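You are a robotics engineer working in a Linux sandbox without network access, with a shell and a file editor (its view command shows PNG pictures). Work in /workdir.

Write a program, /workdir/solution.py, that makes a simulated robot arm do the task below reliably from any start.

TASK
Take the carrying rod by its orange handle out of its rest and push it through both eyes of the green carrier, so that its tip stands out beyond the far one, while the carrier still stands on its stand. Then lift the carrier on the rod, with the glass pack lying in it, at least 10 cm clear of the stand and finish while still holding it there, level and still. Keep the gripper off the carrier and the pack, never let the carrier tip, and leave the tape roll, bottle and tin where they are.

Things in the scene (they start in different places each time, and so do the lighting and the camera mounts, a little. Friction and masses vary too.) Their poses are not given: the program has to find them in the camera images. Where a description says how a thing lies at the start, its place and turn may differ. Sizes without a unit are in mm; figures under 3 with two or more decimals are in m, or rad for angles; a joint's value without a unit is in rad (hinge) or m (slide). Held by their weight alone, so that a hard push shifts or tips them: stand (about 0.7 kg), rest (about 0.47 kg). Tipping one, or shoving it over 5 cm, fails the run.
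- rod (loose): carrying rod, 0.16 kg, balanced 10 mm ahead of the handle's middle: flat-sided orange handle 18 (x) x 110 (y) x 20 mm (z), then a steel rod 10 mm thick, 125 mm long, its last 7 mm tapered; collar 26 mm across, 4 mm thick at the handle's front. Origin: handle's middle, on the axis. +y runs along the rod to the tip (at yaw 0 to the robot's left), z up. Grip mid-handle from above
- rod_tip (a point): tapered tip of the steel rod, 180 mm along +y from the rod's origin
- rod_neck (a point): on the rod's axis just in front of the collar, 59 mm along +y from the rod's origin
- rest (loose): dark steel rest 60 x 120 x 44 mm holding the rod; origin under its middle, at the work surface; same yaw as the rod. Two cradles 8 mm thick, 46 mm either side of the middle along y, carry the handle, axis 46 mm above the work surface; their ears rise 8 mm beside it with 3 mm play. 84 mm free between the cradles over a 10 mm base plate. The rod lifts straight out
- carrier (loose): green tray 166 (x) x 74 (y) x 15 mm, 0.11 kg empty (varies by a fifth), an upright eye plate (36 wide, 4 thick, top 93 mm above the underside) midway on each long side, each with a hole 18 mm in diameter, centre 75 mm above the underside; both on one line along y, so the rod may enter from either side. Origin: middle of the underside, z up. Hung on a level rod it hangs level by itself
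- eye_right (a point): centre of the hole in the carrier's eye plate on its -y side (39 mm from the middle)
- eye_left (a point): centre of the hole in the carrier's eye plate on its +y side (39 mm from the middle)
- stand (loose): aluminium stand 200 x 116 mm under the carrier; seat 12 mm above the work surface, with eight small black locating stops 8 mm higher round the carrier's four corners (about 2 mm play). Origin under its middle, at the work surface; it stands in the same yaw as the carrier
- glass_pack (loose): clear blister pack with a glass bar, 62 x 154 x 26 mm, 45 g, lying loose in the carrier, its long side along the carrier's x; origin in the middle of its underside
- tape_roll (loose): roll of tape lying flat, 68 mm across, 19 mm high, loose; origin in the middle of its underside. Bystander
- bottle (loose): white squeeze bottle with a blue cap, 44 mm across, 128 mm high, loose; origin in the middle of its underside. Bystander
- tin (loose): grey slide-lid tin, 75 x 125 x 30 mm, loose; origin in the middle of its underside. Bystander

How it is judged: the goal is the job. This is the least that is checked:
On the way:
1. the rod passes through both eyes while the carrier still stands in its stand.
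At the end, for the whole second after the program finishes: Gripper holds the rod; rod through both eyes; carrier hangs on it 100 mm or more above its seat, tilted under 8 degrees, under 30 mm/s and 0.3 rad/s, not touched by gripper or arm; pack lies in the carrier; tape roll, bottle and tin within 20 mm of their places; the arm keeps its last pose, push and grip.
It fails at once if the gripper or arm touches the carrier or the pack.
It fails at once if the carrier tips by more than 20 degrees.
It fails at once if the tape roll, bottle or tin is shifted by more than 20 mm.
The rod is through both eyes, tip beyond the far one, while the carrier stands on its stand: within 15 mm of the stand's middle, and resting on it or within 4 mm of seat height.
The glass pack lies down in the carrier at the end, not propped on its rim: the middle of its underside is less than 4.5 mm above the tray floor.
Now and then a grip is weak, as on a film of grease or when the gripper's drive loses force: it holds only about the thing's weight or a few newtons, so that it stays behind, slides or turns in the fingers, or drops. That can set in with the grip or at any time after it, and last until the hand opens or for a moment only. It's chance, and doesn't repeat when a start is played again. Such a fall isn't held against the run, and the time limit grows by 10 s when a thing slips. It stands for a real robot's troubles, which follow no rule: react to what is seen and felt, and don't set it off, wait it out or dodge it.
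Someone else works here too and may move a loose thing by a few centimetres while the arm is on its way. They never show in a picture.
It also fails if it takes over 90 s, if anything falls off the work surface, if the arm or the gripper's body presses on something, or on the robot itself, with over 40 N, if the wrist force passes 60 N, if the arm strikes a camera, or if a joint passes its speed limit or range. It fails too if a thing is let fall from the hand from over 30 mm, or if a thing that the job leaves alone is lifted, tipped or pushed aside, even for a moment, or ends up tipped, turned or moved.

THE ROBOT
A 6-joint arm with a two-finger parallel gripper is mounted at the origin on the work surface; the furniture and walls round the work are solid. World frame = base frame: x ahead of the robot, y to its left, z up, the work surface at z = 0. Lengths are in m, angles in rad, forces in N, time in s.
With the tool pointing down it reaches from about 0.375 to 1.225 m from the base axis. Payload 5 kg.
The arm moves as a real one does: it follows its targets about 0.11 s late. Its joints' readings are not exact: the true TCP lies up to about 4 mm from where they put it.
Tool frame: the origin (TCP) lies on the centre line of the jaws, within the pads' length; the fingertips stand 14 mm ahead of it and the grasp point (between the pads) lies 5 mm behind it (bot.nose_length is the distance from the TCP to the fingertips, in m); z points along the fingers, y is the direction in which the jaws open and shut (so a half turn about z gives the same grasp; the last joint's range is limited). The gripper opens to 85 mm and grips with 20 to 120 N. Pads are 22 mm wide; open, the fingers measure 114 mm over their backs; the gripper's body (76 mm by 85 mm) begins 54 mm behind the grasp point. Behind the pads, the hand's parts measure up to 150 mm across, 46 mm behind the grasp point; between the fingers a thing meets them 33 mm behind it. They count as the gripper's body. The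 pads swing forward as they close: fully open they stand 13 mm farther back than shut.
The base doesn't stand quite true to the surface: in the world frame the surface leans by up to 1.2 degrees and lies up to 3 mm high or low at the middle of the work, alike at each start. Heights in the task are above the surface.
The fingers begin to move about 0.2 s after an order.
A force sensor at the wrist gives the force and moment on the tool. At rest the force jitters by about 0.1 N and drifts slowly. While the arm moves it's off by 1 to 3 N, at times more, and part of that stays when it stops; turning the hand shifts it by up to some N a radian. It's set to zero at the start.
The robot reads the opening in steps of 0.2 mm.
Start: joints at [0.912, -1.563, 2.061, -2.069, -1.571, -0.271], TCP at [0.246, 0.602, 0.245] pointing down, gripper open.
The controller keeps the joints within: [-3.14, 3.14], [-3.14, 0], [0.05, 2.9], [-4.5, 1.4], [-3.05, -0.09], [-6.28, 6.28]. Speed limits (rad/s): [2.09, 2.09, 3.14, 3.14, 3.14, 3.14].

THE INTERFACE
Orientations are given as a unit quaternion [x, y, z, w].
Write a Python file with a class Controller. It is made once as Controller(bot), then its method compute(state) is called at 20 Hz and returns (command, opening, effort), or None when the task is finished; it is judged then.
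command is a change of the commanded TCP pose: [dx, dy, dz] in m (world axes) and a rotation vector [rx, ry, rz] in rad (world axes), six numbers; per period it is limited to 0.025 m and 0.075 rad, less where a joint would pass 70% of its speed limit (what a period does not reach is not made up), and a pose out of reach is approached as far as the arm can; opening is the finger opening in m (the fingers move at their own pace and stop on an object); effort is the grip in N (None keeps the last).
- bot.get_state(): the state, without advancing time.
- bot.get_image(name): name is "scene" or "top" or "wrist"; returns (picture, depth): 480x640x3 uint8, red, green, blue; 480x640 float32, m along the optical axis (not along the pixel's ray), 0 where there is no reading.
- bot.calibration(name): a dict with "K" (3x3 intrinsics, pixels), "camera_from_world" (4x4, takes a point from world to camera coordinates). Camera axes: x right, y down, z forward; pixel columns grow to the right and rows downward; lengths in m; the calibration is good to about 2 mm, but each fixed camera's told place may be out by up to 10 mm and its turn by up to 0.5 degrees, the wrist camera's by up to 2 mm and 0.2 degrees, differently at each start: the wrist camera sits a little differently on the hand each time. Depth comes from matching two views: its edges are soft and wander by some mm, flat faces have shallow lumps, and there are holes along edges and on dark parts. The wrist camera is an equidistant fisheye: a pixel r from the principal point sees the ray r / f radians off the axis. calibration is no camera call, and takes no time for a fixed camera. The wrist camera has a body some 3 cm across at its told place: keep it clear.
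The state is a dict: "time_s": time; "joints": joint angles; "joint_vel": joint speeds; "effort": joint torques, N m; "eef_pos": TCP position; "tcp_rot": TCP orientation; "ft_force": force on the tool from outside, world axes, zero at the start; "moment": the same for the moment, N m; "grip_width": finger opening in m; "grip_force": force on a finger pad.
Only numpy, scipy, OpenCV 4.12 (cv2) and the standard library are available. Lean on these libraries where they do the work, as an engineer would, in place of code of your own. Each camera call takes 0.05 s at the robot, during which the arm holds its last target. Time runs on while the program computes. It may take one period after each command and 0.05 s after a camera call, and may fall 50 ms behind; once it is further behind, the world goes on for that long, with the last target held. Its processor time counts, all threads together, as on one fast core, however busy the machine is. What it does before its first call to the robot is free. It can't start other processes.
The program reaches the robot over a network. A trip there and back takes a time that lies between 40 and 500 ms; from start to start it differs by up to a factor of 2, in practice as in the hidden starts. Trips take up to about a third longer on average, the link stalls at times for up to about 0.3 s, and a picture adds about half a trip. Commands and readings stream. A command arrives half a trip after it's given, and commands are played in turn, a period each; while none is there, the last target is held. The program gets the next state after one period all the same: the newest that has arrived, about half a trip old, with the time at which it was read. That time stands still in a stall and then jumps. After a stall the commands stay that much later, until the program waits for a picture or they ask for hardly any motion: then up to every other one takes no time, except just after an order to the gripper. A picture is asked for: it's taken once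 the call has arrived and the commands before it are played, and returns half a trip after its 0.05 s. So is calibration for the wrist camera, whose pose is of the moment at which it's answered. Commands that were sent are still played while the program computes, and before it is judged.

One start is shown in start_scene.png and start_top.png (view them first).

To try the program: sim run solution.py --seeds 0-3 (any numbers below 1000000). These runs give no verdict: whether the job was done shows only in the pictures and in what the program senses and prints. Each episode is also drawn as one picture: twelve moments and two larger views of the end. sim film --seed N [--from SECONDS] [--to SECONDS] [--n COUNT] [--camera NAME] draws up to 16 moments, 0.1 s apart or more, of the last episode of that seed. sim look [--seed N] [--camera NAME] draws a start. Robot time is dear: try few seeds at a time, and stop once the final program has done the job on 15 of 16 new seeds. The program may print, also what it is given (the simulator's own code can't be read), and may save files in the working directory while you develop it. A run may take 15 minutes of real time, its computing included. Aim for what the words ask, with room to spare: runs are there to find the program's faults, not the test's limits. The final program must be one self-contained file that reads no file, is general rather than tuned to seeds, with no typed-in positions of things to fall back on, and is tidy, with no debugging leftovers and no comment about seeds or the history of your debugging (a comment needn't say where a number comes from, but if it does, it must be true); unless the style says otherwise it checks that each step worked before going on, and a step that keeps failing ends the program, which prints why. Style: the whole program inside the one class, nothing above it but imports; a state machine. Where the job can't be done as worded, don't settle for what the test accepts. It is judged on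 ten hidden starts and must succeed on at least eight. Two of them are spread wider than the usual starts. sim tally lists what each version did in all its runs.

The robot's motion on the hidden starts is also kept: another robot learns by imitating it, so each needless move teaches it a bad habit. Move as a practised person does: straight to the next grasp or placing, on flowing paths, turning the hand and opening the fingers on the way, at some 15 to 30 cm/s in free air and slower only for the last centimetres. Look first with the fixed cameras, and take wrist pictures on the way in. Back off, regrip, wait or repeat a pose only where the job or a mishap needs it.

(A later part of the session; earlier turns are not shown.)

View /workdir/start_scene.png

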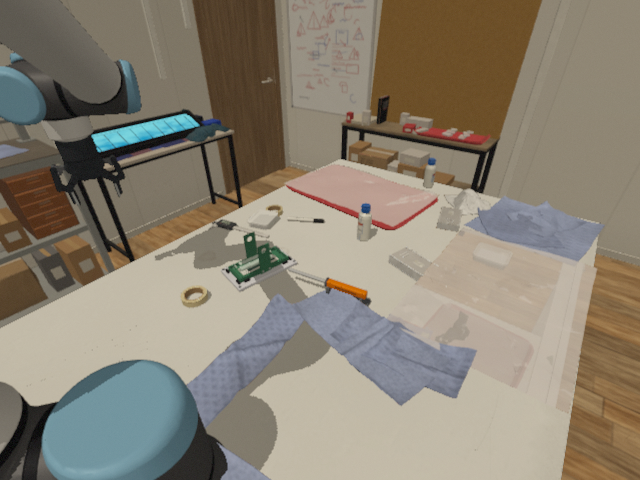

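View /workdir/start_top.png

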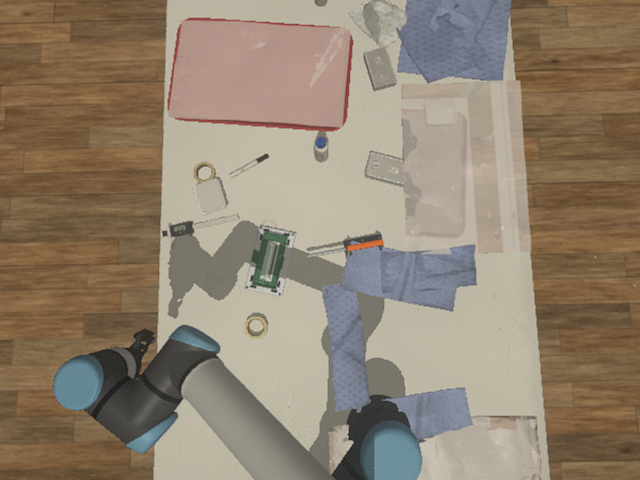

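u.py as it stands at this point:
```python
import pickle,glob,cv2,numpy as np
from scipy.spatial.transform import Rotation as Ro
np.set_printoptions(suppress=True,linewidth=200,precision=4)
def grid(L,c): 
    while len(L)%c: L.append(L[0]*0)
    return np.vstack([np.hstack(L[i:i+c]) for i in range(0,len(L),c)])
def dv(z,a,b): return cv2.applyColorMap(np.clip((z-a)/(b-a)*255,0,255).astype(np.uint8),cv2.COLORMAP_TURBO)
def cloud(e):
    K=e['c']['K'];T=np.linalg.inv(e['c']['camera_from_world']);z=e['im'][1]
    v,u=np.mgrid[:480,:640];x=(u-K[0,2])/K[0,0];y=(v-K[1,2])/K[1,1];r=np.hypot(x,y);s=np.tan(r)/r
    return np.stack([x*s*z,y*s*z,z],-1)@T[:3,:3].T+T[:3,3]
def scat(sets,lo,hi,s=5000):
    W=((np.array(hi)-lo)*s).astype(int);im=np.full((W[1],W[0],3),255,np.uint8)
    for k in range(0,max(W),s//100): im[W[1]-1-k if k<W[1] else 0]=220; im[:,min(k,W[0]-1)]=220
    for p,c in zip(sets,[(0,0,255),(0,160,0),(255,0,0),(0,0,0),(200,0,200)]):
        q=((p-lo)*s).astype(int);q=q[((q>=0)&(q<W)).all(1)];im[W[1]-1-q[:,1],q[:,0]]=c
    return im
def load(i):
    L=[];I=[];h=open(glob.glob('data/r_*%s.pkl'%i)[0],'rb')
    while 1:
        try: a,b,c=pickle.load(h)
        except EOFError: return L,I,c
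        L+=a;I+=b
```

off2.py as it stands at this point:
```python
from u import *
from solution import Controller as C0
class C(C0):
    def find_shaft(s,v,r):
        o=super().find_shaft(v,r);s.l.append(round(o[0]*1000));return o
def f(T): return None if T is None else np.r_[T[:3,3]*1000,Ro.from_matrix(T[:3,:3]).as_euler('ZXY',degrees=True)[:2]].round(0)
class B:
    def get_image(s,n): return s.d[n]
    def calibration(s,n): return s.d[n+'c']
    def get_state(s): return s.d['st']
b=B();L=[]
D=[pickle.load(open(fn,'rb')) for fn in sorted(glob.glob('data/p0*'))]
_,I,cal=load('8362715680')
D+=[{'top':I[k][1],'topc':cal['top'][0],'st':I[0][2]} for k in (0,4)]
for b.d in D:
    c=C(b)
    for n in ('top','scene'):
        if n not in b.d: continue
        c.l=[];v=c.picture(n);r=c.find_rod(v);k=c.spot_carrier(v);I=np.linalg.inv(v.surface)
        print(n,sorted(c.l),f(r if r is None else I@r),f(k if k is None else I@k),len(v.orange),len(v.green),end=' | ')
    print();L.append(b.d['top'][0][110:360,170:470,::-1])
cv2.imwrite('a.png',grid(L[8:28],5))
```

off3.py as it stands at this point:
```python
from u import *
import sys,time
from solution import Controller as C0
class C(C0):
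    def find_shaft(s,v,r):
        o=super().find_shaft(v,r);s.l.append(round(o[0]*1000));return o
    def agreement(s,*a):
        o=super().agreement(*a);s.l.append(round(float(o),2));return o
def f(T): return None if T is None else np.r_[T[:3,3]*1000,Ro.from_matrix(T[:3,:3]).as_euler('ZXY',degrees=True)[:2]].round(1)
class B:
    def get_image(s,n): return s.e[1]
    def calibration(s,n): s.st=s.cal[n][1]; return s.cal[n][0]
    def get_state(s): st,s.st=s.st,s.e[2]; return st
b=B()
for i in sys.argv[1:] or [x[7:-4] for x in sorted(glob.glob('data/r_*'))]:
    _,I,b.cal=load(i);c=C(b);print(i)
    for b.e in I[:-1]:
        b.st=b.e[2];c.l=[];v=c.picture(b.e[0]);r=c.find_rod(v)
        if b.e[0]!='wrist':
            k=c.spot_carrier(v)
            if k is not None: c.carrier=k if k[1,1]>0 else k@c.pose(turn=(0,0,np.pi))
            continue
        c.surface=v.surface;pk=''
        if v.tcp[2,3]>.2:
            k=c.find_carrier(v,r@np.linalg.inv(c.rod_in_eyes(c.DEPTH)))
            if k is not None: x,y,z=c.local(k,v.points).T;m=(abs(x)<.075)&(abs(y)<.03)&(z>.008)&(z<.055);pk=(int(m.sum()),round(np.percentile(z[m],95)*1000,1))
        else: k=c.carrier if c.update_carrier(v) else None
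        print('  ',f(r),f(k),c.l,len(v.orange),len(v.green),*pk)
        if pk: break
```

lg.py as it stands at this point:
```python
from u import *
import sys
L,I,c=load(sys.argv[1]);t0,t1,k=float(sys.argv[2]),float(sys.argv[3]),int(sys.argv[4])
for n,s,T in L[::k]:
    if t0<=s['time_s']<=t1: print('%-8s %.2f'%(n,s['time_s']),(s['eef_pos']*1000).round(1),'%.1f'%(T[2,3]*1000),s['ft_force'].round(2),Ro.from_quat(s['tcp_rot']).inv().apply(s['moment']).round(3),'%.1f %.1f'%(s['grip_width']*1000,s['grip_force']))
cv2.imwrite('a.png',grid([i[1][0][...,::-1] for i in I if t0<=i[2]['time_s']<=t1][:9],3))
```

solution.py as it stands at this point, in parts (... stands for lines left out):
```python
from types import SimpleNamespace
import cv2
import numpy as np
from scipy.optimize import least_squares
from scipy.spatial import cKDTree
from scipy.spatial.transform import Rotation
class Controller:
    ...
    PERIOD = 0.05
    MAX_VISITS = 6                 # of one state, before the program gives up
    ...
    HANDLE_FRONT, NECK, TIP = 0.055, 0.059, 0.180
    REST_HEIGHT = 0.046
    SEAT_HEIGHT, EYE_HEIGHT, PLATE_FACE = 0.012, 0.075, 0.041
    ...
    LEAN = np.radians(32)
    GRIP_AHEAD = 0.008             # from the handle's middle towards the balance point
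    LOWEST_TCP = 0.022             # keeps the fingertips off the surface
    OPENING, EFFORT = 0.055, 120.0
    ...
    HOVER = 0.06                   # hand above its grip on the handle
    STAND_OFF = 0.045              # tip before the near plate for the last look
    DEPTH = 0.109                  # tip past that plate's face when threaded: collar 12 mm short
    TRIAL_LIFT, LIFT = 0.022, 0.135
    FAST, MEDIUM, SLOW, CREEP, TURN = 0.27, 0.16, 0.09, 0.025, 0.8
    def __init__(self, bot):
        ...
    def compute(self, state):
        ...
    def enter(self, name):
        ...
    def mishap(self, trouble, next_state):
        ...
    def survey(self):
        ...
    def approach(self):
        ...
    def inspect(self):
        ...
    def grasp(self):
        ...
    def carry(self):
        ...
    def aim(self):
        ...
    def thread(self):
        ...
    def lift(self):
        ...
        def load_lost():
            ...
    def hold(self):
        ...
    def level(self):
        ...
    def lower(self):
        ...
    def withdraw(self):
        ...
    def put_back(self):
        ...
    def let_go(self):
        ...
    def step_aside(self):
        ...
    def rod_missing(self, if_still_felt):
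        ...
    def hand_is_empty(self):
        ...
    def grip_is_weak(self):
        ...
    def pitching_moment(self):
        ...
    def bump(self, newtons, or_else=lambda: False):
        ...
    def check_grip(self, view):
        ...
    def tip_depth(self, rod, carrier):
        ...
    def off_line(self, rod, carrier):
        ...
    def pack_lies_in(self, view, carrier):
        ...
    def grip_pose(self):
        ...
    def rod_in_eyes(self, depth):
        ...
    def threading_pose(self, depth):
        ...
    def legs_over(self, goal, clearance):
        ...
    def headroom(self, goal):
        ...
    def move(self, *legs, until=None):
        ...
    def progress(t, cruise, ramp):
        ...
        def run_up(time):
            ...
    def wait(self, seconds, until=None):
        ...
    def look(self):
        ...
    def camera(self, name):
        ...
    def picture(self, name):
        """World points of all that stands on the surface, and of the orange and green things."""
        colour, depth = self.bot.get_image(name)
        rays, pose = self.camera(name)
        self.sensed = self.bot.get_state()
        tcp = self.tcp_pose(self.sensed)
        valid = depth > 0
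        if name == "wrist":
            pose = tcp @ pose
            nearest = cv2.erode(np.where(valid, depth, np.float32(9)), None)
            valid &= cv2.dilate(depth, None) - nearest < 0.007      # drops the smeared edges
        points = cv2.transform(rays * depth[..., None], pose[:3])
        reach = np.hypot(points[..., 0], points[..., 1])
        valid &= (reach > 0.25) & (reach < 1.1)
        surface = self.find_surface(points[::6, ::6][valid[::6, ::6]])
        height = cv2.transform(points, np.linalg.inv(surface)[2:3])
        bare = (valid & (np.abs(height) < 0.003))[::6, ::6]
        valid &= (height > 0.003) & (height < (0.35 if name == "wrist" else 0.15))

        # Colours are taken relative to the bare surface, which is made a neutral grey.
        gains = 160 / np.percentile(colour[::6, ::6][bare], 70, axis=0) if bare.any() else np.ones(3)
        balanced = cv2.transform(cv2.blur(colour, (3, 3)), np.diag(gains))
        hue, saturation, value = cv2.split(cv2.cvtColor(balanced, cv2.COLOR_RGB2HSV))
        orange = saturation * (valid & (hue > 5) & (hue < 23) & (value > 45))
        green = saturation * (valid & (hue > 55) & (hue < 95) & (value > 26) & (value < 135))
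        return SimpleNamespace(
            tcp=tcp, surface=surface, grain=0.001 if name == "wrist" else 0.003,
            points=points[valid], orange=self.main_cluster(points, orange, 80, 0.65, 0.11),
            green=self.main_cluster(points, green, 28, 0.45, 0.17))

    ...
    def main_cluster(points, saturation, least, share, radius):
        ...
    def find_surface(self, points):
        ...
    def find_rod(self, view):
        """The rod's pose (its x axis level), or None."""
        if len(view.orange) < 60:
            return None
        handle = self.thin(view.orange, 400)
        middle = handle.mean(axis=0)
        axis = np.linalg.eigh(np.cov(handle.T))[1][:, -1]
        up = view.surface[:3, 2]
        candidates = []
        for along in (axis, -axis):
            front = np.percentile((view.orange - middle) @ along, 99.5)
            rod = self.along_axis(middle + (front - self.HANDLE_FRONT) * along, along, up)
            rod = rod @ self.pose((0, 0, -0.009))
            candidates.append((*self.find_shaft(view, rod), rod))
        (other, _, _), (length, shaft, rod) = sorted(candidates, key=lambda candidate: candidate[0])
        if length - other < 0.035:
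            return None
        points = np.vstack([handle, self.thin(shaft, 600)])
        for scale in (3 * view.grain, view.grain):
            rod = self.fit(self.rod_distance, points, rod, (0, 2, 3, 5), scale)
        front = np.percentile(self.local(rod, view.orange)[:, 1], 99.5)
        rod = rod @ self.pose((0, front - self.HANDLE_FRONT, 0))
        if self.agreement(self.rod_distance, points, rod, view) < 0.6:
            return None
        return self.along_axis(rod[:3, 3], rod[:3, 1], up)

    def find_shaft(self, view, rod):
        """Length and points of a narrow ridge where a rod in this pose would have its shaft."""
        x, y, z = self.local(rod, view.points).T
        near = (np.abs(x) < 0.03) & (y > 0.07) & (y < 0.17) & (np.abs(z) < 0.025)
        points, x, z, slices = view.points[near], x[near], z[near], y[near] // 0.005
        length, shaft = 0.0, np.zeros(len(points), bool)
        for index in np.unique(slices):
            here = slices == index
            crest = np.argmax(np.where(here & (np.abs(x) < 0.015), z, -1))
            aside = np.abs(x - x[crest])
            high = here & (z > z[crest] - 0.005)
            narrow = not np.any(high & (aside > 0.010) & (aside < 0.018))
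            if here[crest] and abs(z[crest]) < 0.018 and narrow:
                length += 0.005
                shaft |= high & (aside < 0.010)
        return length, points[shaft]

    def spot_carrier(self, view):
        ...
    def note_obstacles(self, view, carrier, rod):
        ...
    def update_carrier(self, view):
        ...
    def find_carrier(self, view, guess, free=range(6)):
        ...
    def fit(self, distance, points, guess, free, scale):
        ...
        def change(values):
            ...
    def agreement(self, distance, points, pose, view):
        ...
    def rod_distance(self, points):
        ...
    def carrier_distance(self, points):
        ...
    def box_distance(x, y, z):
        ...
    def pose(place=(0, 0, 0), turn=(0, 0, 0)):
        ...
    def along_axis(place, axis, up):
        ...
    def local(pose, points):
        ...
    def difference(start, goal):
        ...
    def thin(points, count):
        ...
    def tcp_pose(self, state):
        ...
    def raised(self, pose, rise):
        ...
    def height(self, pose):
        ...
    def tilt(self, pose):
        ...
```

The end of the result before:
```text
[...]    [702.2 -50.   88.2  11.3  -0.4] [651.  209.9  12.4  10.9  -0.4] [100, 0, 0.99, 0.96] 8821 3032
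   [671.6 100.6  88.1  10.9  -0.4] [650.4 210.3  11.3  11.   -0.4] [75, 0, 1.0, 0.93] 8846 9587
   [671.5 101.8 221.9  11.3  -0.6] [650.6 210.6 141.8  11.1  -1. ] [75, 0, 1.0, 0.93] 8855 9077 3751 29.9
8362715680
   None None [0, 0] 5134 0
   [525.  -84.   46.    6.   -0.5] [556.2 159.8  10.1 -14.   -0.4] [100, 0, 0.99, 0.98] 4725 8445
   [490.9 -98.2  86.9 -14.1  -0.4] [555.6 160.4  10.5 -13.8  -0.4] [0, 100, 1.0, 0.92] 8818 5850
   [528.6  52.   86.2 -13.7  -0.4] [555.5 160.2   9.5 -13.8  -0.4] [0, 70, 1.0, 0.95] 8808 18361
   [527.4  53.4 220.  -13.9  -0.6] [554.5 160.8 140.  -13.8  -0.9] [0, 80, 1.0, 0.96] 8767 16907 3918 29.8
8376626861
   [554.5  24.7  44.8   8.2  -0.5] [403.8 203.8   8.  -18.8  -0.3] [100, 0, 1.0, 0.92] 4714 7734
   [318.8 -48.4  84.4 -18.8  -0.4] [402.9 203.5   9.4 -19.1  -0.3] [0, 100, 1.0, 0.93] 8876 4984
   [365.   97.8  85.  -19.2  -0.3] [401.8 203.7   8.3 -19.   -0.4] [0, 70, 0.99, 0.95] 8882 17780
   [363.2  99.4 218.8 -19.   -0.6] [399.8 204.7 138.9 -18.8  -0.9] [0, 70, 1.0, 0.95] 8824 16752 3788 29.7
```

```bash
cd /workdir; python3 - <<'E'
s=open('solution.py').read()
s=s.replace('''        middle = handle.mean(axis=0)
        axis = np.linalg.eigh(np.cov(handle.T))[1][:, -1]
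''','''        axis, middle = cv2.fitLine(handle, cv2.DIST_HUBER, 0.006, 1e-4, 1e-3).reshape(2, 3).astype(float)
''').replace('abs(z[crest]) < 0.018','abs(z[crest]) < 0.02').replace('reach > 0.25','reach > 0.2')
open('solution.py','w').write(s)
from u import *
L,I,c=load('8376626861');J=np.array([l[1]['joints'] for l in L]);print(J.min(0),J.max(0))
E
python3 off2.py | awk -F'|' '{split($1,a,"]");split($2,b,"]");printf "%s %s;",a[1],b[1]}'; echo; python3 off3.py | grep -o '\] \[[0-9]*, [0-9]*' | sort | uniq -c;  python3 lg.py 8360716332 5.8 8.8 3
cat > inj.txt <<'E'

Dev=Controller
class Controller(Dev):
    k=0; armed=True; on=False; last=None
    def compute(s,st):
        o=super().compute(st)
        if o is None: return o
        s.k=s.k+1 if s.name==s.last else 0; s.last=s.name
        if s.armed and s.name==WHEN and s.k==TICK: s.armed=False; s.on=True; s.n=0; print('INJECT',st['time_s'])
        if s.on:
            s.n+=1
            if o[1]>0.03 or s.n>DUR: s.on=False
            else: return o[0],WIDTH,o[2]
        return o
    def enter(s,n):
        if STALE and n=='approach' and not s.visits[n]: s.rod=s.rod@s.pose((.03,.025,0),(0,0,.15))
        if STALE and n=='carry' and not s.visits[n]: s.carrier=s.carrier@s.pose((.03,-.03,0),(0,0,.15))
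        super().enter(n)
E
mk(){ cat solution.py wrap.txt inj.txt > $1; echo "WHEN,TICK,DUR,WIDTH,STALE=$2" >> $1; }
mk devA.py "'carry',14,8,.028,0"; mk devB.py "'thread',30,999,.0178,1"
sim run devA.py --seeds 0 > logA;  sim run devB.py --seeds 2 > logB; cat logA logB
```

```text
[-1.1488 -2.2745  2.0612 -2.1778 -1.5708 -2.4704] [ 0.912  -1.3875  2.7776 -1.6879 -1.0482 -0.271 ]
top [10, 100  scene [0, 100;top [5, 100  scene [0, 85;top [0, 100  scene [0, 80;top [0, 100  scene [0, 85;top [10, 100  scene [0, 100;top [10, 100  scene [0, 95;top [5, 100  scene [5, 95;top [5, 100  scene [0, 100;top [10, 100  scene [0, 100;top [0, 100  scene [0, 95;top [0, 100  scene [0, 100;top [5, 100  scene [5, 100;top [5, 100  scene [5, 70;top [35, 100  scene [50, 95;top [25, 100  scene [40, 95;top [5, 100  scene [5, 80;top [5, 100  scene [0, 100;top [0, 100  scene [0, 95;top [55, 100  scene [45, 90;top [5, 100  scene [0, 100;top [10, 100  scene [0, 100;top [5, 100  scene [15, 100;top [5, 100  scene [0, 95;top [10, 100  scene [0, 100;top [5, 100  scene [0, 100;top [10, 100  scene [0, 100;top [0, 100  scene [5, 95;top [5, 100  scene [0, 95;top [10, 100  ;top [5, 100  ;
     28 ] [100, 0
      1 ] [65, 0
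      6 ] [70, 0
      9 ] [75, 0
      6 ] [80, 0
      2 ] [85, 0
grasp    5.97 [613.6 -14.1  45. ] 44.8 [ 0.55 -0.02 -0.37] [-0.008 -1.071 -0.02 ] 54.9 0.0
grasp    6.14 [613.7 -14.1  44.8] 44.8 [ 0.29 -0.09 -0.15] [-0.012 -1.057 -0.01 ] 54.5 0.0
grasp    6.29 [613.7 -14.1  44.8] 44.8 [ 0.27 -0.06 -0.14] [-0.014 -1.063 -0.022] 33.1 0.0
carry    6.44 [613.9 -14.2  45. ] 44.9 [-0.38  0.19  4.9 ] [ 0.138 -0.203 -0.006] 16.3 117.0
carry    6.59 [613.9 -14.2  45. ] 51.4 [-0.12 -0.32  4.95] [ 0.14  -0.317 -0.   ] 16.3 117.0
carry    6.72 [613.9 -14.2  45. ] 69.2 [ 0.01 -0.12  4.72] [ 0.098 -0.369 -0.002] 16.3 117.0
carry    6.87 [613.6 -14.1  45.5] 84.4 [ 0.3  -0.23 -2.29] [ 0.013 -1.337 -0.023] 16.3 117.0
carry    7.04 [613.4 -14.   54.6] 87.6 [ 0.53  0.47 -2.57] [-0.011 -1.361 -0.023] 16.3 117.0
carry    7.12 [613.4 -13.9  62.1] 87.2 [ 0.36  0.72 -2.25] [-0.002 -1.336 -0.018] 16.3 117.0
carry    7.34 [610.4  -9.2  84. ] 86.8 [ 1.24 -1.   -1.62] [-0.047 -1.37  -0.013] 16.3 117.0
carry    7.49 [598.    8.6  87.2] 86.3 [ 0.74 -0.48  0.07] [-0.063 -1.424 -0.017] 16.3 117.0
carry    7.65 [575.9  40.2  87.1] 85.9 [ 0.17  0.62 -2.04] [-0.005 -1.329 -0.001] 16.3 117.0
carry    7.79 [554.1  71.3  86.7] 85.5 [ 1.    0.86 -1.22] [-0.012 -1.31  -0.013] 16.3 117.0
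carry    7.92 [534.7  98.9  86.4] 85.3 [ 0.29 -0.79 -2.28] [-0.013 -1.316 -0.008] 16.3 117.0
carry    8.09 [507.7 137.5  85.9] 85.3 [ 0.11  1.26 -2.07] [ 0.013 -1.269 -0.008] 16.1 117.0
aim      8.25 [487.  166.7  85.4] 85.3 [-0.89  0.63 -1.92] [ 0.071 -1.156 -0.006] 16.1 117.0
thread   8.78 [475.2 183.5  85.2] 82.7 [ 0.29 -0.09 -1.7 ] [-0.007 -1.32  -0.011] 16.1 117.0
seed 0: ran (29.05 s)
  peaks (forces smoothed over 0.04 s; joint_speed as a share of its limit): {'wrist_N': 9.75, 'joint_speed': 0.31}
  printed:
    id 8609062818
        rod ([665.9, 1.8, 44.9, 14.2, -0.3, -0.0], 'tcp in rod', [-260.1, 680.5, 201.1, -36.4, 0.8, 0.6]) lag 0.0
    0.42 == approach
    3.94 == inspect
        rod ([662.2, 2.2, 45.8, 15.4, 0.0, 0.0], 'tcp in rod', [3.8, 6.7, 55.7, -1.2, 32.3, 0.1]) lag 0.0
        car ([531.8, 265.3, 12.0, -19.5, 0.0, 0.0], 'rod in car', [210.9, -204.3, 33.8, 34.9, 0.0, 0.0]) 4293
    5.09 == grasp
    6.88 == carry
    7.2 s: the grip gave way -> put_back
    7.15 == put_back
    8.41 == let_go
    9.32 == inspect
        rod ([664.7, -0.1, 45.8, 15.5, 0.1, 0.0], 'tcp in rod', [-1.8, 12.1, 28.3, -0.1, 31.9, -0.0]) lag 0.0
        car ([531.5, 265.5, 12.0, -19.2, 0.0, 0.0], 'rod in car', [213.3, -206.9, 33.8, 34.8, 0.1, 0.0]) 3516
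    10.20 == grasp
    11.59 == carry
    INJECT 12.2833
    12.9 s: the grip gave way -> put_back
    12.95 == put_back
    14.31 == let_go
    15.22 == inspect
        rod ([570.4, -9.9, 10.0, 18.3, 2.4, 0.0], 'tcp in rod', [-13.2, 35.0, 73.7, -20.8, 29.8, -1.0]) lag 0.0
        car ([530.3, 265.8, 12.0, -19.5, 0.0, 0.0], 'rod in car', [130.0, -246.4, -2.0, 37.9, 2.4, -0.0]) 6571
    15.97 == grasp
    18.26 == carry
    20.18 == aim
        rod ([442.9, 14.3, 86.1, -19.3, 0.0, -0.0], 'tcp in rod', [-1.8, 9.8, 12.2, -0.3, 32.0, 0.0]) lag 0.1
        car ([529.3, 266.0, 12.0, -19.3, 0.0, 0.0], 'rod in car', [1.6, -266.0, 74.1, -0.0, 0.0, -0.0]) 6055
    20.94 == thread
        rod ([491.7, 160.4, 88.0, -19.5, 0.0, 0.0], 'tcp in rod', [-1.5, 9.7, 12.1, -0.0, 32.0, -0.1]) lag 0.1
        car ([528.7, 266.6, 12.0, -19.2, 0.0, 0.0], 'rod in car', [0.0, -112.5, 76.0, -0.3, 0.0, -0.0]) 16004
    23.98 == lift
    25.78 == hold
        rod ([491.5, 160.7, 221.0, -19.2, -0.4, 0.0], 'tcp in rod', [-1.5, 9.4, 12.2, -0.0, 32.3, -0.1]) lag 0.3
        car ([528.1, 265.3, 141.8, -19.1, -1.4, 0.9], 'rod in car', [-1.5, -112.7, 76.5, -0.1, 1.0, -0.9]) 14845
        rod ([491.7, 160.7, 221.3, -19.1, -0.4, 0.0], 'tcp in rod', [-1.6, 9.2, 12.2, -0.1, 32.4, -0.0]) lag 0.3
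        car ([528.4, 265.8, 142.0, -19.0, -1.2, 0.7], 'rod in car', [-1.4, -113.0, 76.8, -0.1, 0.9, -0.7]) 14735
    27.57 == done
    Done: the carrier hangs on the rod, level and still.
seed 0 drawn, picture: /workdir/pics/film_44_0.png
1 run
seed 2: ran (46.59 s)
  peaks (forces smoothed over 0.04 s; joint_speed as a share of its limit): {'wrist_N': 17.83, 'joint_speed': 0.3}
  printed:
    id 8650340201
        rod ([650.3, 55.3, 45.5, 12.1, -0.4, 0.0], 'tcp in rod', [-280.3, 614.8, 200.3, -34.3, 0.8, 0.8]) lag 0.0
    0.38 == approach
    3.64 == inspect
        rod ([644.4, 54.3, 46.2, 10.0, -0.0, 0.0], 'tcp in rod', [33.8, 34.0, 59.4, 10.6, 32.2, 0.2]) lag 0.0
        car ([528.1, 299.8, 12.0, -16.4, 0.0, 0.0], 'rod in car', [180.9, -202.6, 34.2, 26.4, -0.0, -0.0]) 6254
    4.90 == grasp
    6.89 == carry
    7.1 s: the grip gave way -> put_back
    7.12 == put_back
    8.40 == let_go
    9.24 == inspect
        rod ([661.4, 56.7, 46.2, 7.7, 0.0, 0.0], 'tcp in rod', [-17.5, 9.0, 27.9, 2.3, 32.0, 0.0]) lag 0.0
        car ([527.5, 299.6, 12.0, -16.3, 0.0, 0.0], 'rod in car', [196.7, -195.6, 34.2, 24.0, 0.0, 0.0]) 5335
    9.98 == grasp
    11.52 == carry
    13.08 == aim
        rod ([454.0, 43.7, 86.1, -16.5, 0.0, -0.0], 'tcp in rod', [-1.4, 9.3, -1.5, 0.1, 32.0, 0.1]) lag 0.1
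        car ([526.1, 299.6, 12.0, -16.6, 0.0, 0.0], 'rod in car', [3.9, -265.9, 74.1, 0.1, 0.0, -0.0]) 5488
    13.82 == thread
    INJECT 15.325
        rod ([493.8, 192.0, 88.1, -16.5, 0.1, 0.0], 'tcp in rod', [-1.3, 9.5, -1.7, 0.1, 32.0, 0.0]) lag 0.1
    16.8 s: the rod slipped in the fingers -> withdraw
    16.75 == withdraw
        rod ([456.0, 64.0, 87.2, -16.5, -0.0, 0.0], 'tcp in rod', [-1.4, 9.5, -1.8, 0.1, 32.0, 0.0]) lag 0.1
    19.56 == put_back
        rod ([660.9, 56.6, 140.1, 7.5, 0.0, -0.0], 'tcp in rod', [-1.2, 9.5, -1.7, 0.3, 32.0, 0.0]) lag 0.1
    23.73 == let_go
    24.61 == inspect
        rod ([661.1, 56.7, 46.2, 7.7, 0.1, 0.0], 'tcp in rod', [-1.0, 9.5, -0.7, 0.3, 32.0, 0.0]) lag 0.0
        car ([527.4, 299.2, 12.0, -16.3, 0.0, 0.0], 'rod in car', [196.3, -195.3, 34.2, 24.0, 0.1, 0.0]) 4163
    25.35 == grasp
    26.54 == carry
    28.06 == aim
        rod ([454.1, 43.7, 86.2, -16.5, -0.0, 0.0], 'tcp in rod', [-1.2, 8.9, -1.5, 0.1, 32.0, 0.1]) lag 0.1
        car ([526.1, 299.7, 12.0, -16.4, 0.0, 0.0], 'rod in car', [3.1, -265.9, 74.2, -0.1, -0.0, 0.0]) 5296
    28.81 == thread
        rod ([453.5, 42.8, 81.7, -16.5, -3.2, 0.0], 'tcp in rod', [-1.2, 9.7, 3.5, 0.2, 35.3, 0.1]) lag 0.1
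    29.6 s: the rod slipped in the fingers -> withdraw
    29.55 == withdraw
        rod ([453.5, 43.1, 81.8, -16.5, -3.3, 0.0], 'tcp in rod', [-1.0, 9.5, 3.5, 0.2, 35.3, 0.1]) lag 0.1
    30.59 == put_back
        rod ([661.3, 56.5, 81.9, 7.8, 0.1, 0.0], 'tcp in rod', [-1.2, 9.7, 3.7, 0.0, 35.2, 0.1]) lag 0.1
    33.62 == let_go
    34.42 == inspect
        rod ([661.1, 56.1, 46.2, 7.6, 0.0, -0.0], 'tcp in rod', [-1.1, 10.2, 4.6, 0.1, 35.2, 0.1]) lag 0.0
        car ([527.8, 299.3, 12.0, -16.4, 0.0, 0.0], 'rod in car', [196.7, -195.6, 34.2, 24.0, 0.0, -0.0]) 5047
    35.14 == grasp
    36.34 == carry
    37.90 == aim
        rod ([453.9, 44.2, 86.1, -16.7, 0.0, -0.0], 'tcp in rod', [-1.3, 8.7, -1.4, 0.2, 32.0, 0.1]) lag 0.1
        car ([526.0, 299.6, 12.0, -16.4, 0.0, 0.0], 'rod in car', [2.7, -265.4, 74.1, -0.3, 0.0, -0.0]) 5481
    38.73 == thread
        rod ([494.3, 192.1, 88.0, -16.3, 0.0, 0.0], 'tcp in rod', [-1.4, 8.6, -1.5, 0.1, 32.0, -0.0]) lag 0.1
        car ([525.2, 299.2, 12.0, -16.3, 0.0, 0.0], 'rod in car', [0.5, -111.4, 76.0, 0.1, 0.0, 0.0]) 17671
    41.66 == lift
    43.62 == hold
        rod ([493.7, 192.1, 222.1, -16.2, -0.1, 0.0], 'tcp in rod', [-1.5, 8.7, -1.4, 0.0, 32.2, 0.0]) lag 0.4
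        car ([524.8, 298.7, 142.9, -16.3, -0.5, -0.1], 'rod in car', [0.3, -111.7, 78.3, 0.1, 0.4, 0.1]) 16196
        rod ([493.6, 192.2, 222.2, -16.3, -0.1, -0.0], 'tcp in rod', [-1.4, 8.7, -1.5, 0.1, 32.2, 0.0]) lag 0.3
        car ([525.0, 298.6, 142.8, -16.3, -0.6, -0.0], 'rod in car', [-0.2, -111.7, 78.3, 0.0, 0.4, 0.0]) 16404
    45.12 == done
    Done: the carrier hangs on the rod, level and still.
seed 2 drawn, picture: /workdir/pics/film_45_2.png
1 run
```

```bash
cd /workdir; python3 lg.py 8609062818 6.6 8.6 1; echo; python3 lg.py 8650340201 6.6 9.2 1; echo; python3 lg.py 8650340201 27.5 30.5 3;  echo; python3 lg.py 8650340201 15.2 17.5 4
```

```text
grasp    6.66 [659.6  11.4  45.8] 45.7 [-0.36  0.11  0.29] [-0.002 -1.048  0.009] 44.3 0.0
grasp    6.71 [659.6  11.4  45.8] 45.7 [-0.51  0.06  0.16] [-0.003 -1.051 -0.001] 36.7 0.0
grasp    6.76 [659.6  11.4  45.7] 45.7 [-0.38  0.04  0.35] [ 0.003 -1.055 -0.003] 29.3 0.0
grasp    6.78 [659.6  11.4  45.7] 45.7 [-0.43  0.14  0.34] [ 0.009 -1.049 -0.012] 25.4 0.0
grasp    6.78 [659.6  11.4  45.7] 45.7 [-0.43  0.14  0.34] [ 0.009 -1.049 -0.012] 25.4 0.0
grasp    6.83 [659.6  11.3  45.7] 45.7 [ 1.69 -0.26 -0.07] [-0.923 -1.172 -0.051] 18.0 2.8
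carry    6.88 [659.8  11.3  46. ] 45.9 [-1.13  0.36  4.97] [ 0.161 -0.276 -0.028] 16.1 117.0
carry    6.93 [659.8  11.3  46. ] 46.7 [-0.93 -0.03  5.23] [ 0.183 -0.394 -0.004] 16.1 117.0
carry    7.06 [659.8  11.3  46. ] 48.9 [-0.77 -0.13  4.89] [ 0.145 -0.461 -0.037] 16.1 117.1
carry    7.10 [659.8  11.3  46. ] 52.5 [ 0.09 -0.23 -0.29] [-0.04  -1.309 -0.004] 16.5 89.2
put_back 7.15 [659.7  11.3  45.8] 52.7 [-0.12  0.17  0.89] [-0.112 -0.999 -0.02 ] 17.8 18.6
put_back 7.20 [659.7  11.3  45.8] 53.8 [-0.38  0.13  0.85] [-0.006 -0.979  0.001] 17.8 13.0
put_back 7.24 [659.7  11.3  45.8] 56.3 [-0.31  0.04  1.04] [ 0.017 -0.977 -0.008] 17.8 12.4
put_back 7.26 [659.7  11.3  45.8] 60.3 [-0.5  -0.03  1.1 ] [ 0.015 -0.973 -0.015] 17.8 12.3
put_back 7.31 [659.7  11.3  45.8] 65.0 [-0.32 -0.    1.05] [ 0.021 -0.969 -0.004] 17.8 12.3
put_back 7.36 [659.7  11.3  45.8] 69.5 [-0.36 -0.05  1.05] [ 0.029 -0.972 -0.011] 17.8 12.2
put_back 7.42 [659.7  11.3  45.8] 73.0 [-0.45  0.02  0.97] [ 0.016 -0.982 -0.007] 17.8 12.2
put_back 7.47 [659.7  11.3  45.8] 75.0 [0.03 0.09 0.08] [-0.083 -1.103 -0.02 ] 17.8 12.2
put_back 7.53 [659.6  11.4  45.9] 75.7 [-0.23  0.21 -0.92] [-0.027 -1.22  -0.021] 17.8 12.0
put_back 7.59 [659.5  11.4  46.7] 75.7 [-0.18  0.22 -1.44] [-0.035 -1.219 -0.01 ] 17.8 11.6
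put_back 7.64 [659.4  11.5  48.4] 75.7 [-0.61  0.11 -1.19] [ 0.026 -1.169 -0.012] 17.8 10.8
put_back 7.69 [659.5  11.4  50.4] 75.7 [-0.52  0.31 -0.11] [ 0.012 -1.121 -0.002] 17.8 10.0
put_back 7.76 [659.6  11.4  52.4] 75.7 [-0.22  0.36 -0.71] [-0.061 -1.167 -0.01 ] 17.8 9.2
let_go   7.81 [659.5  11.5  54. ] 75.7 [ 0.02  0.29 -1.37] [-0.051 -1.191 -0.01 ] 17.8 8.7
let_go   8.46 [659.5  11.6  75.7] 75.7 [-0.4  -0.04  0.34] [ 0.003 -1.058  0.001] 0.0 0.0
let_go   8.47 [659.5  11.6  75.8] 75.7 [-0.44 -0.13  0.4 ] [ 0.014 -1.054 -0.002] 0.0 0.0
let_go   8.49 [659.5  11.6  75.8] 75.7 [-0.35 -0.13  0.23] [ 0.002 -1.054 -0.006] 0.0 0.0
let_go   8.54 [659.5  11.6  75.8] 75.7 [-0.38 -0.08  0.37] [ 0.003 -1.05   0.003] 0.0 0.0
let_go   8.59 [659.5  11.6  75.7] 75.7 [-0.45 -0.08  0.31] [ 0.01  -1.058 -0.015] 0.0 0.0

grasp    6.60 [642.5  63.6  42.6] 42.6 [-0.26 -0.22 -0.17] [-0.007 -1.06  -0.008] 53.6 0.0
grasp    6.62 [642.6  63.6  42.6] 42.6 [-0.07 -0.15 -0.03] [-0.02  -1.06  -0.009] 50.2 0.0
grasp    6.66 [642.6  63.6  42.6] 42.6 [-0.11 -0.09 -0.06] [-0.014 -1.066 -0.002] 45.6 0.0
grasp    6.71 [642.6  63.6  42.6] 42.6 [-0.02 -0.09 -0.14] [-0.02  -1.058 -0.003] 37.9 0.0
grasp    6.76 [642.6  63.6  42.6] 42.6 [-0.06 -0.06 -0.16] [-0.005 -1.066 -0.002] 30.5 0.0
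grasp    6.77 [642.6  63.6  42.6] 42.6 [-0.02 -0.01 -0.17] [-0.001 -1.07   0.005] 29.3 0.0
grasp    6.79 [642.6  63.6  42.6] 42.6 [-0.08  0.06 -0.11] [-0.002 -1.073 -0.008] 25.4 0.0
grasp    6.84 [642.6  63.6  42.6] 42.6 [ 0.3  -0.53 -0.08] [-0.425 -1.152 -0.007] 18.0 1.6
carry    6.89 [642.8  63.6  42.8] 42.7 [-0.65  0.27  4.31] [ 0.18  -0.363  0.006] 16.3 116.9
carry    7.04 [642.8  63.6  42.8] 43.2 [-0.56 -0.34  4.36] [ 0.139 -0.462  0.012] 16.3 116.9
carry    7.08 [642.8  63.6  42.8] 44.7 [-0.46 -0.07  4.41] [ 0.131 -0.482 -0.001] 16.3 116.9
put_back 7.12 [642.7  63.6  42.7] 44.8 [ 0.08 -0.04 -1.4 ] [ 0.015 -1.318  0.004] 17.6 36.1
put_back 7.17 [642.6  63.6  42.6] 45.8 [ 0.41  0.24 -0.13] [-0.092 -1.1   -0.016] 17.8 7.2
put_back 7.22 [642.6  63.6  42.6] 48.3 [0.16 0.16 0.12] [-0.037 -1.061 -0.002] 18.0 4.9
put_back 7.27 [642.6  63.6  42.6] 52.2 [0.06 0.12 0.24] [-0.023 -1.056 -0.004] 18.0 4.5
put_back 7.32 [642.6  63.6  42.6] 57.1 [-0.14  0.07  0.17] [-0.034 -1.06   0.012] 18.0 4.4
put_back 7.39 [642.6  63.6  42.6] 62.4 [ 0.08  0.14 -0.07] [-0.059 -1.1   -0.001] 18.0 4.4
put_back 7.44 [642.6  63.6  42.7] 67.0 [ 0.26  0.07 -0.39] [-0.094 -1.13   0.001] 18.0 4.3
put_back 7.50 [642.5  63.6  43. ] 70.3 [ 0.26  0.15 -0.66] [-0.088 -1.133 -0.   ] 18.0 4.3
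put_back 7.55 [642.5  63.6  43.7] 72.0 [-0.24 -0.09 -0.11] [ 0.068 -1.106 -0.002] 18.0 4.1
put_back 7.60 [642.5  63.6  44.4] 72.6 [ 0.02 -0.03 -0.25] [ 0.007 -1.116  0.   ] 18.0 4.0
put_back 7.65 [642.5  63.7  45.3] 72.6 [ 0.22 -0.17 -0.8 ] [-0.107 -1.133  0.003] 18.0 3.9
put_back 7.70 [642.4  63.7  47. ] 72.6 [ 0.38  0.23 -1.27] [-0.087 -1.143  0.005] 18.0 3.6
put_back 7.75 [642.4  63.7  49.7] 72.6 [ 0.32  0.05 -1.54] [-0.091 -1.166 -0.013] 18.0 3.3
put_back 7.77 [642.4  63.7  50.9] 72.6 [-0.26  0.28 -1.17] [-0.11  -1.142  0.002] 18.0 3.1
let_go   7.82 [642.4  63.8  55.1] 72.6 [-0.45 -0.08 -0.33] [-0.    -1.135 -0.007] 17.8 3.6
let_go   8.45 [642.8  63.8  73.2] 72.6 [-4.92 -0.43 14.29] [1.309 1.097 0.009] 0.8 32.5
let_go   8.50 [642.8  63.8  73.2] 72.6 [-4.87 -0.36 14.25] [1.298 1.092 0.008] 0.8 32.5
let_go   8.55 [642.8  63.8  73.2] 72.6 [-4.93 -0.42 14.28] [1.306 1.081 0.008] 0.8 32.5
let_go   8.61 [642.8  63.8  73.2] 72.6 [-4.91 -0.52 14.28] [1.313 1.089 0.003] 0.8 32.5
let_go   8.66 [642.8  63.8  73.2] 72.6 [-4.92 -0.45 14.31] [ 1.309  1.101 -0.011] 0.8 32.5
let_go   8.71 [642.8  63.8  73.2] 72.6 [-4.91 -0.44 14.25] [ 1.308  1.099 -0.009] 0.8 32.5
let_go   8.74 [642.8  63.8  73.2] 72.6 [-4.91 -0.39 14.24] [1.286 1.096 0.009] 0.8 32.5
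let_go   8.79 [642.8  63.8  73.2] 72.6 [-4.92 -0.39 14.43] [1.309 1.103 0.005] 0.8 32.5
let_go   8.84 [642.8  63.8  73.2] 72.6 [-4.89 -0.4  14.44] [ 1.302  1.095 -0.001] 0.8 32.5
let_go   8.88 [642.8  63.8  73.2] 72.6 [-4.93 -0.5  14.3 ] [1.312 1.092 0.   ] 0.8 32.5
let_go   8.93 [642.8  63.8  73.2] 72.6 [-3.6  -0.   12.63] [ 0.978  0.889 -0.012] 1.3 24.8
let_go   8.98 [642.7  63.8  73.2] 72.6 [-7.51 -0.96 17.55] [2.007 1.528 0.003] 7.8 8.0
let_go   9.04 [642.7  63.8  73.1] 72.6 [-4.23 -0.57  9.52] [ 1.112  0.37  -0.022] 16.5 4.4
let_go   9.09 [642.6  63.8  72.9] 72.6 [-0.13 -0.21  0.01] [-0.004 -1.07  -0.004] 24.2 0.0
let_go   9.14 [642.5  63.8  72.7] 72.6 [ 0.08 -0.16 -0.09] [-0.01  -1.064  0.004] 31.6 0.0
let_go   9.19 [642.4  63.8  72.6] 72.6 [ 0.08 -0.1   0.01] [-0.012 -1.069  0.003] 39.0 0.0

carry    27.53 [653.2  65.8  80.6] 83.3 [ 1.34 -0.12 -0.84] [-0.22  -1.25   0.007] 16.3 117.0
carry    27.69 [628.7  64.1  83.7] 83.1 [ 1.14 -0.28 -1.51] [-0.175 -1.299 -0.002] 16.3 117.0
carry    27.82 [598.1  62.   83.8] 83.0 [-0.11 -1.11 -2.11] [-0.032 -1.311  0.004] 16.3 117.0
carry    27.99 [551.2  59.   83.7] 82.9 [ 0.71 -0.07 -1.62] [-0.009 -1.316  0.009] 16.3 117.0
aim      28.11 [519.8  57.   83.6] 82.9 [-0.73  0.05 -0.74] [ 0.043 -1.314  0.007] 16.3 117.0
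thread   28.86 [454.9  53.3  82.9] 83.0 [ 0.25 -0.19 -1.18] [ 0.005 -1.223  0.011] 17.8 17.2
withdraw 29.00 [454.9  53.3  82.8] 83.0 [ 0.16 -0.27 -1.55] [ 0.003 -1.311  0.008] 15.9 118.3
withdraw 29.62 [454.6  53.4  82.9] 83.0 [-0.01 -0.23 -1.52] [ 0.005 -1.303  0.016] 15.9 118.3
withdraw 29.82 [454.6  53.4  82.9] 83.0 [ 0.03 -0.1  -1.55] [ 0.012 -1.302  0.005] 15.9 118.3
withdraw 29.93 [454.6  53.4  82.9] 83.0 [-0.06 -0.08 -1.66] [ 0.009 -1.303  0.007] 15.9 118.3

thread   15.22 [468.2 112.7  83.2] 82.9 [ 0.27 -0.2  -1.5 ] [-0.002 -1.335  0.01 ] 16.3 117.4
thread   15.37 [471.7 124.4  83.1] 82.8 [-0.24  0.35 -1.15] [ 0.012 -1.301  0.   ] 16.3 117.4
thread   15.63 [478.5 147.4  82.9] 82.7 [-0.14 -0.11 -1.44] [ 0.008 -1.296  0.007] 16.3 117.4
thread   15.83 [483.7 164.6  82.8] 82.6 [-0.04  0.03 -1.17] [ 0.012 -1.289  0.005] 16.3 117.4
thread   16.02 [488.6 181.1  82.7] 82.6 [ 0.36 -0.25 -1.37] [-0.    -1.301  0.011] 17.8 10.7
withdraw 16.79 [494.8 202.4  82.5] 82.5 [ 0.17 -0.14 -1.61] [ 0.016 -1.305 -0.005] 17.8 10.6
withdraw 17.03 [494.8 202.4  82.5] 82.5 [ 0.11 -0.21 -1.8 ] [ 0.001 -1.305  0.004] 17.8 10.6
withdraw 17.26 [494.9 202.4  82.5] 82.6 [ 0.07 -0.07 -1.52] [ 0.018 -1.299  0.031] 17.8 10.6
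withdraw 17.46 [494.4 200.8  82.4] 82.7 [ 0.12  0.16 -2.03] [ 0.019 -1.256  0.007] 17.8 10.6
```

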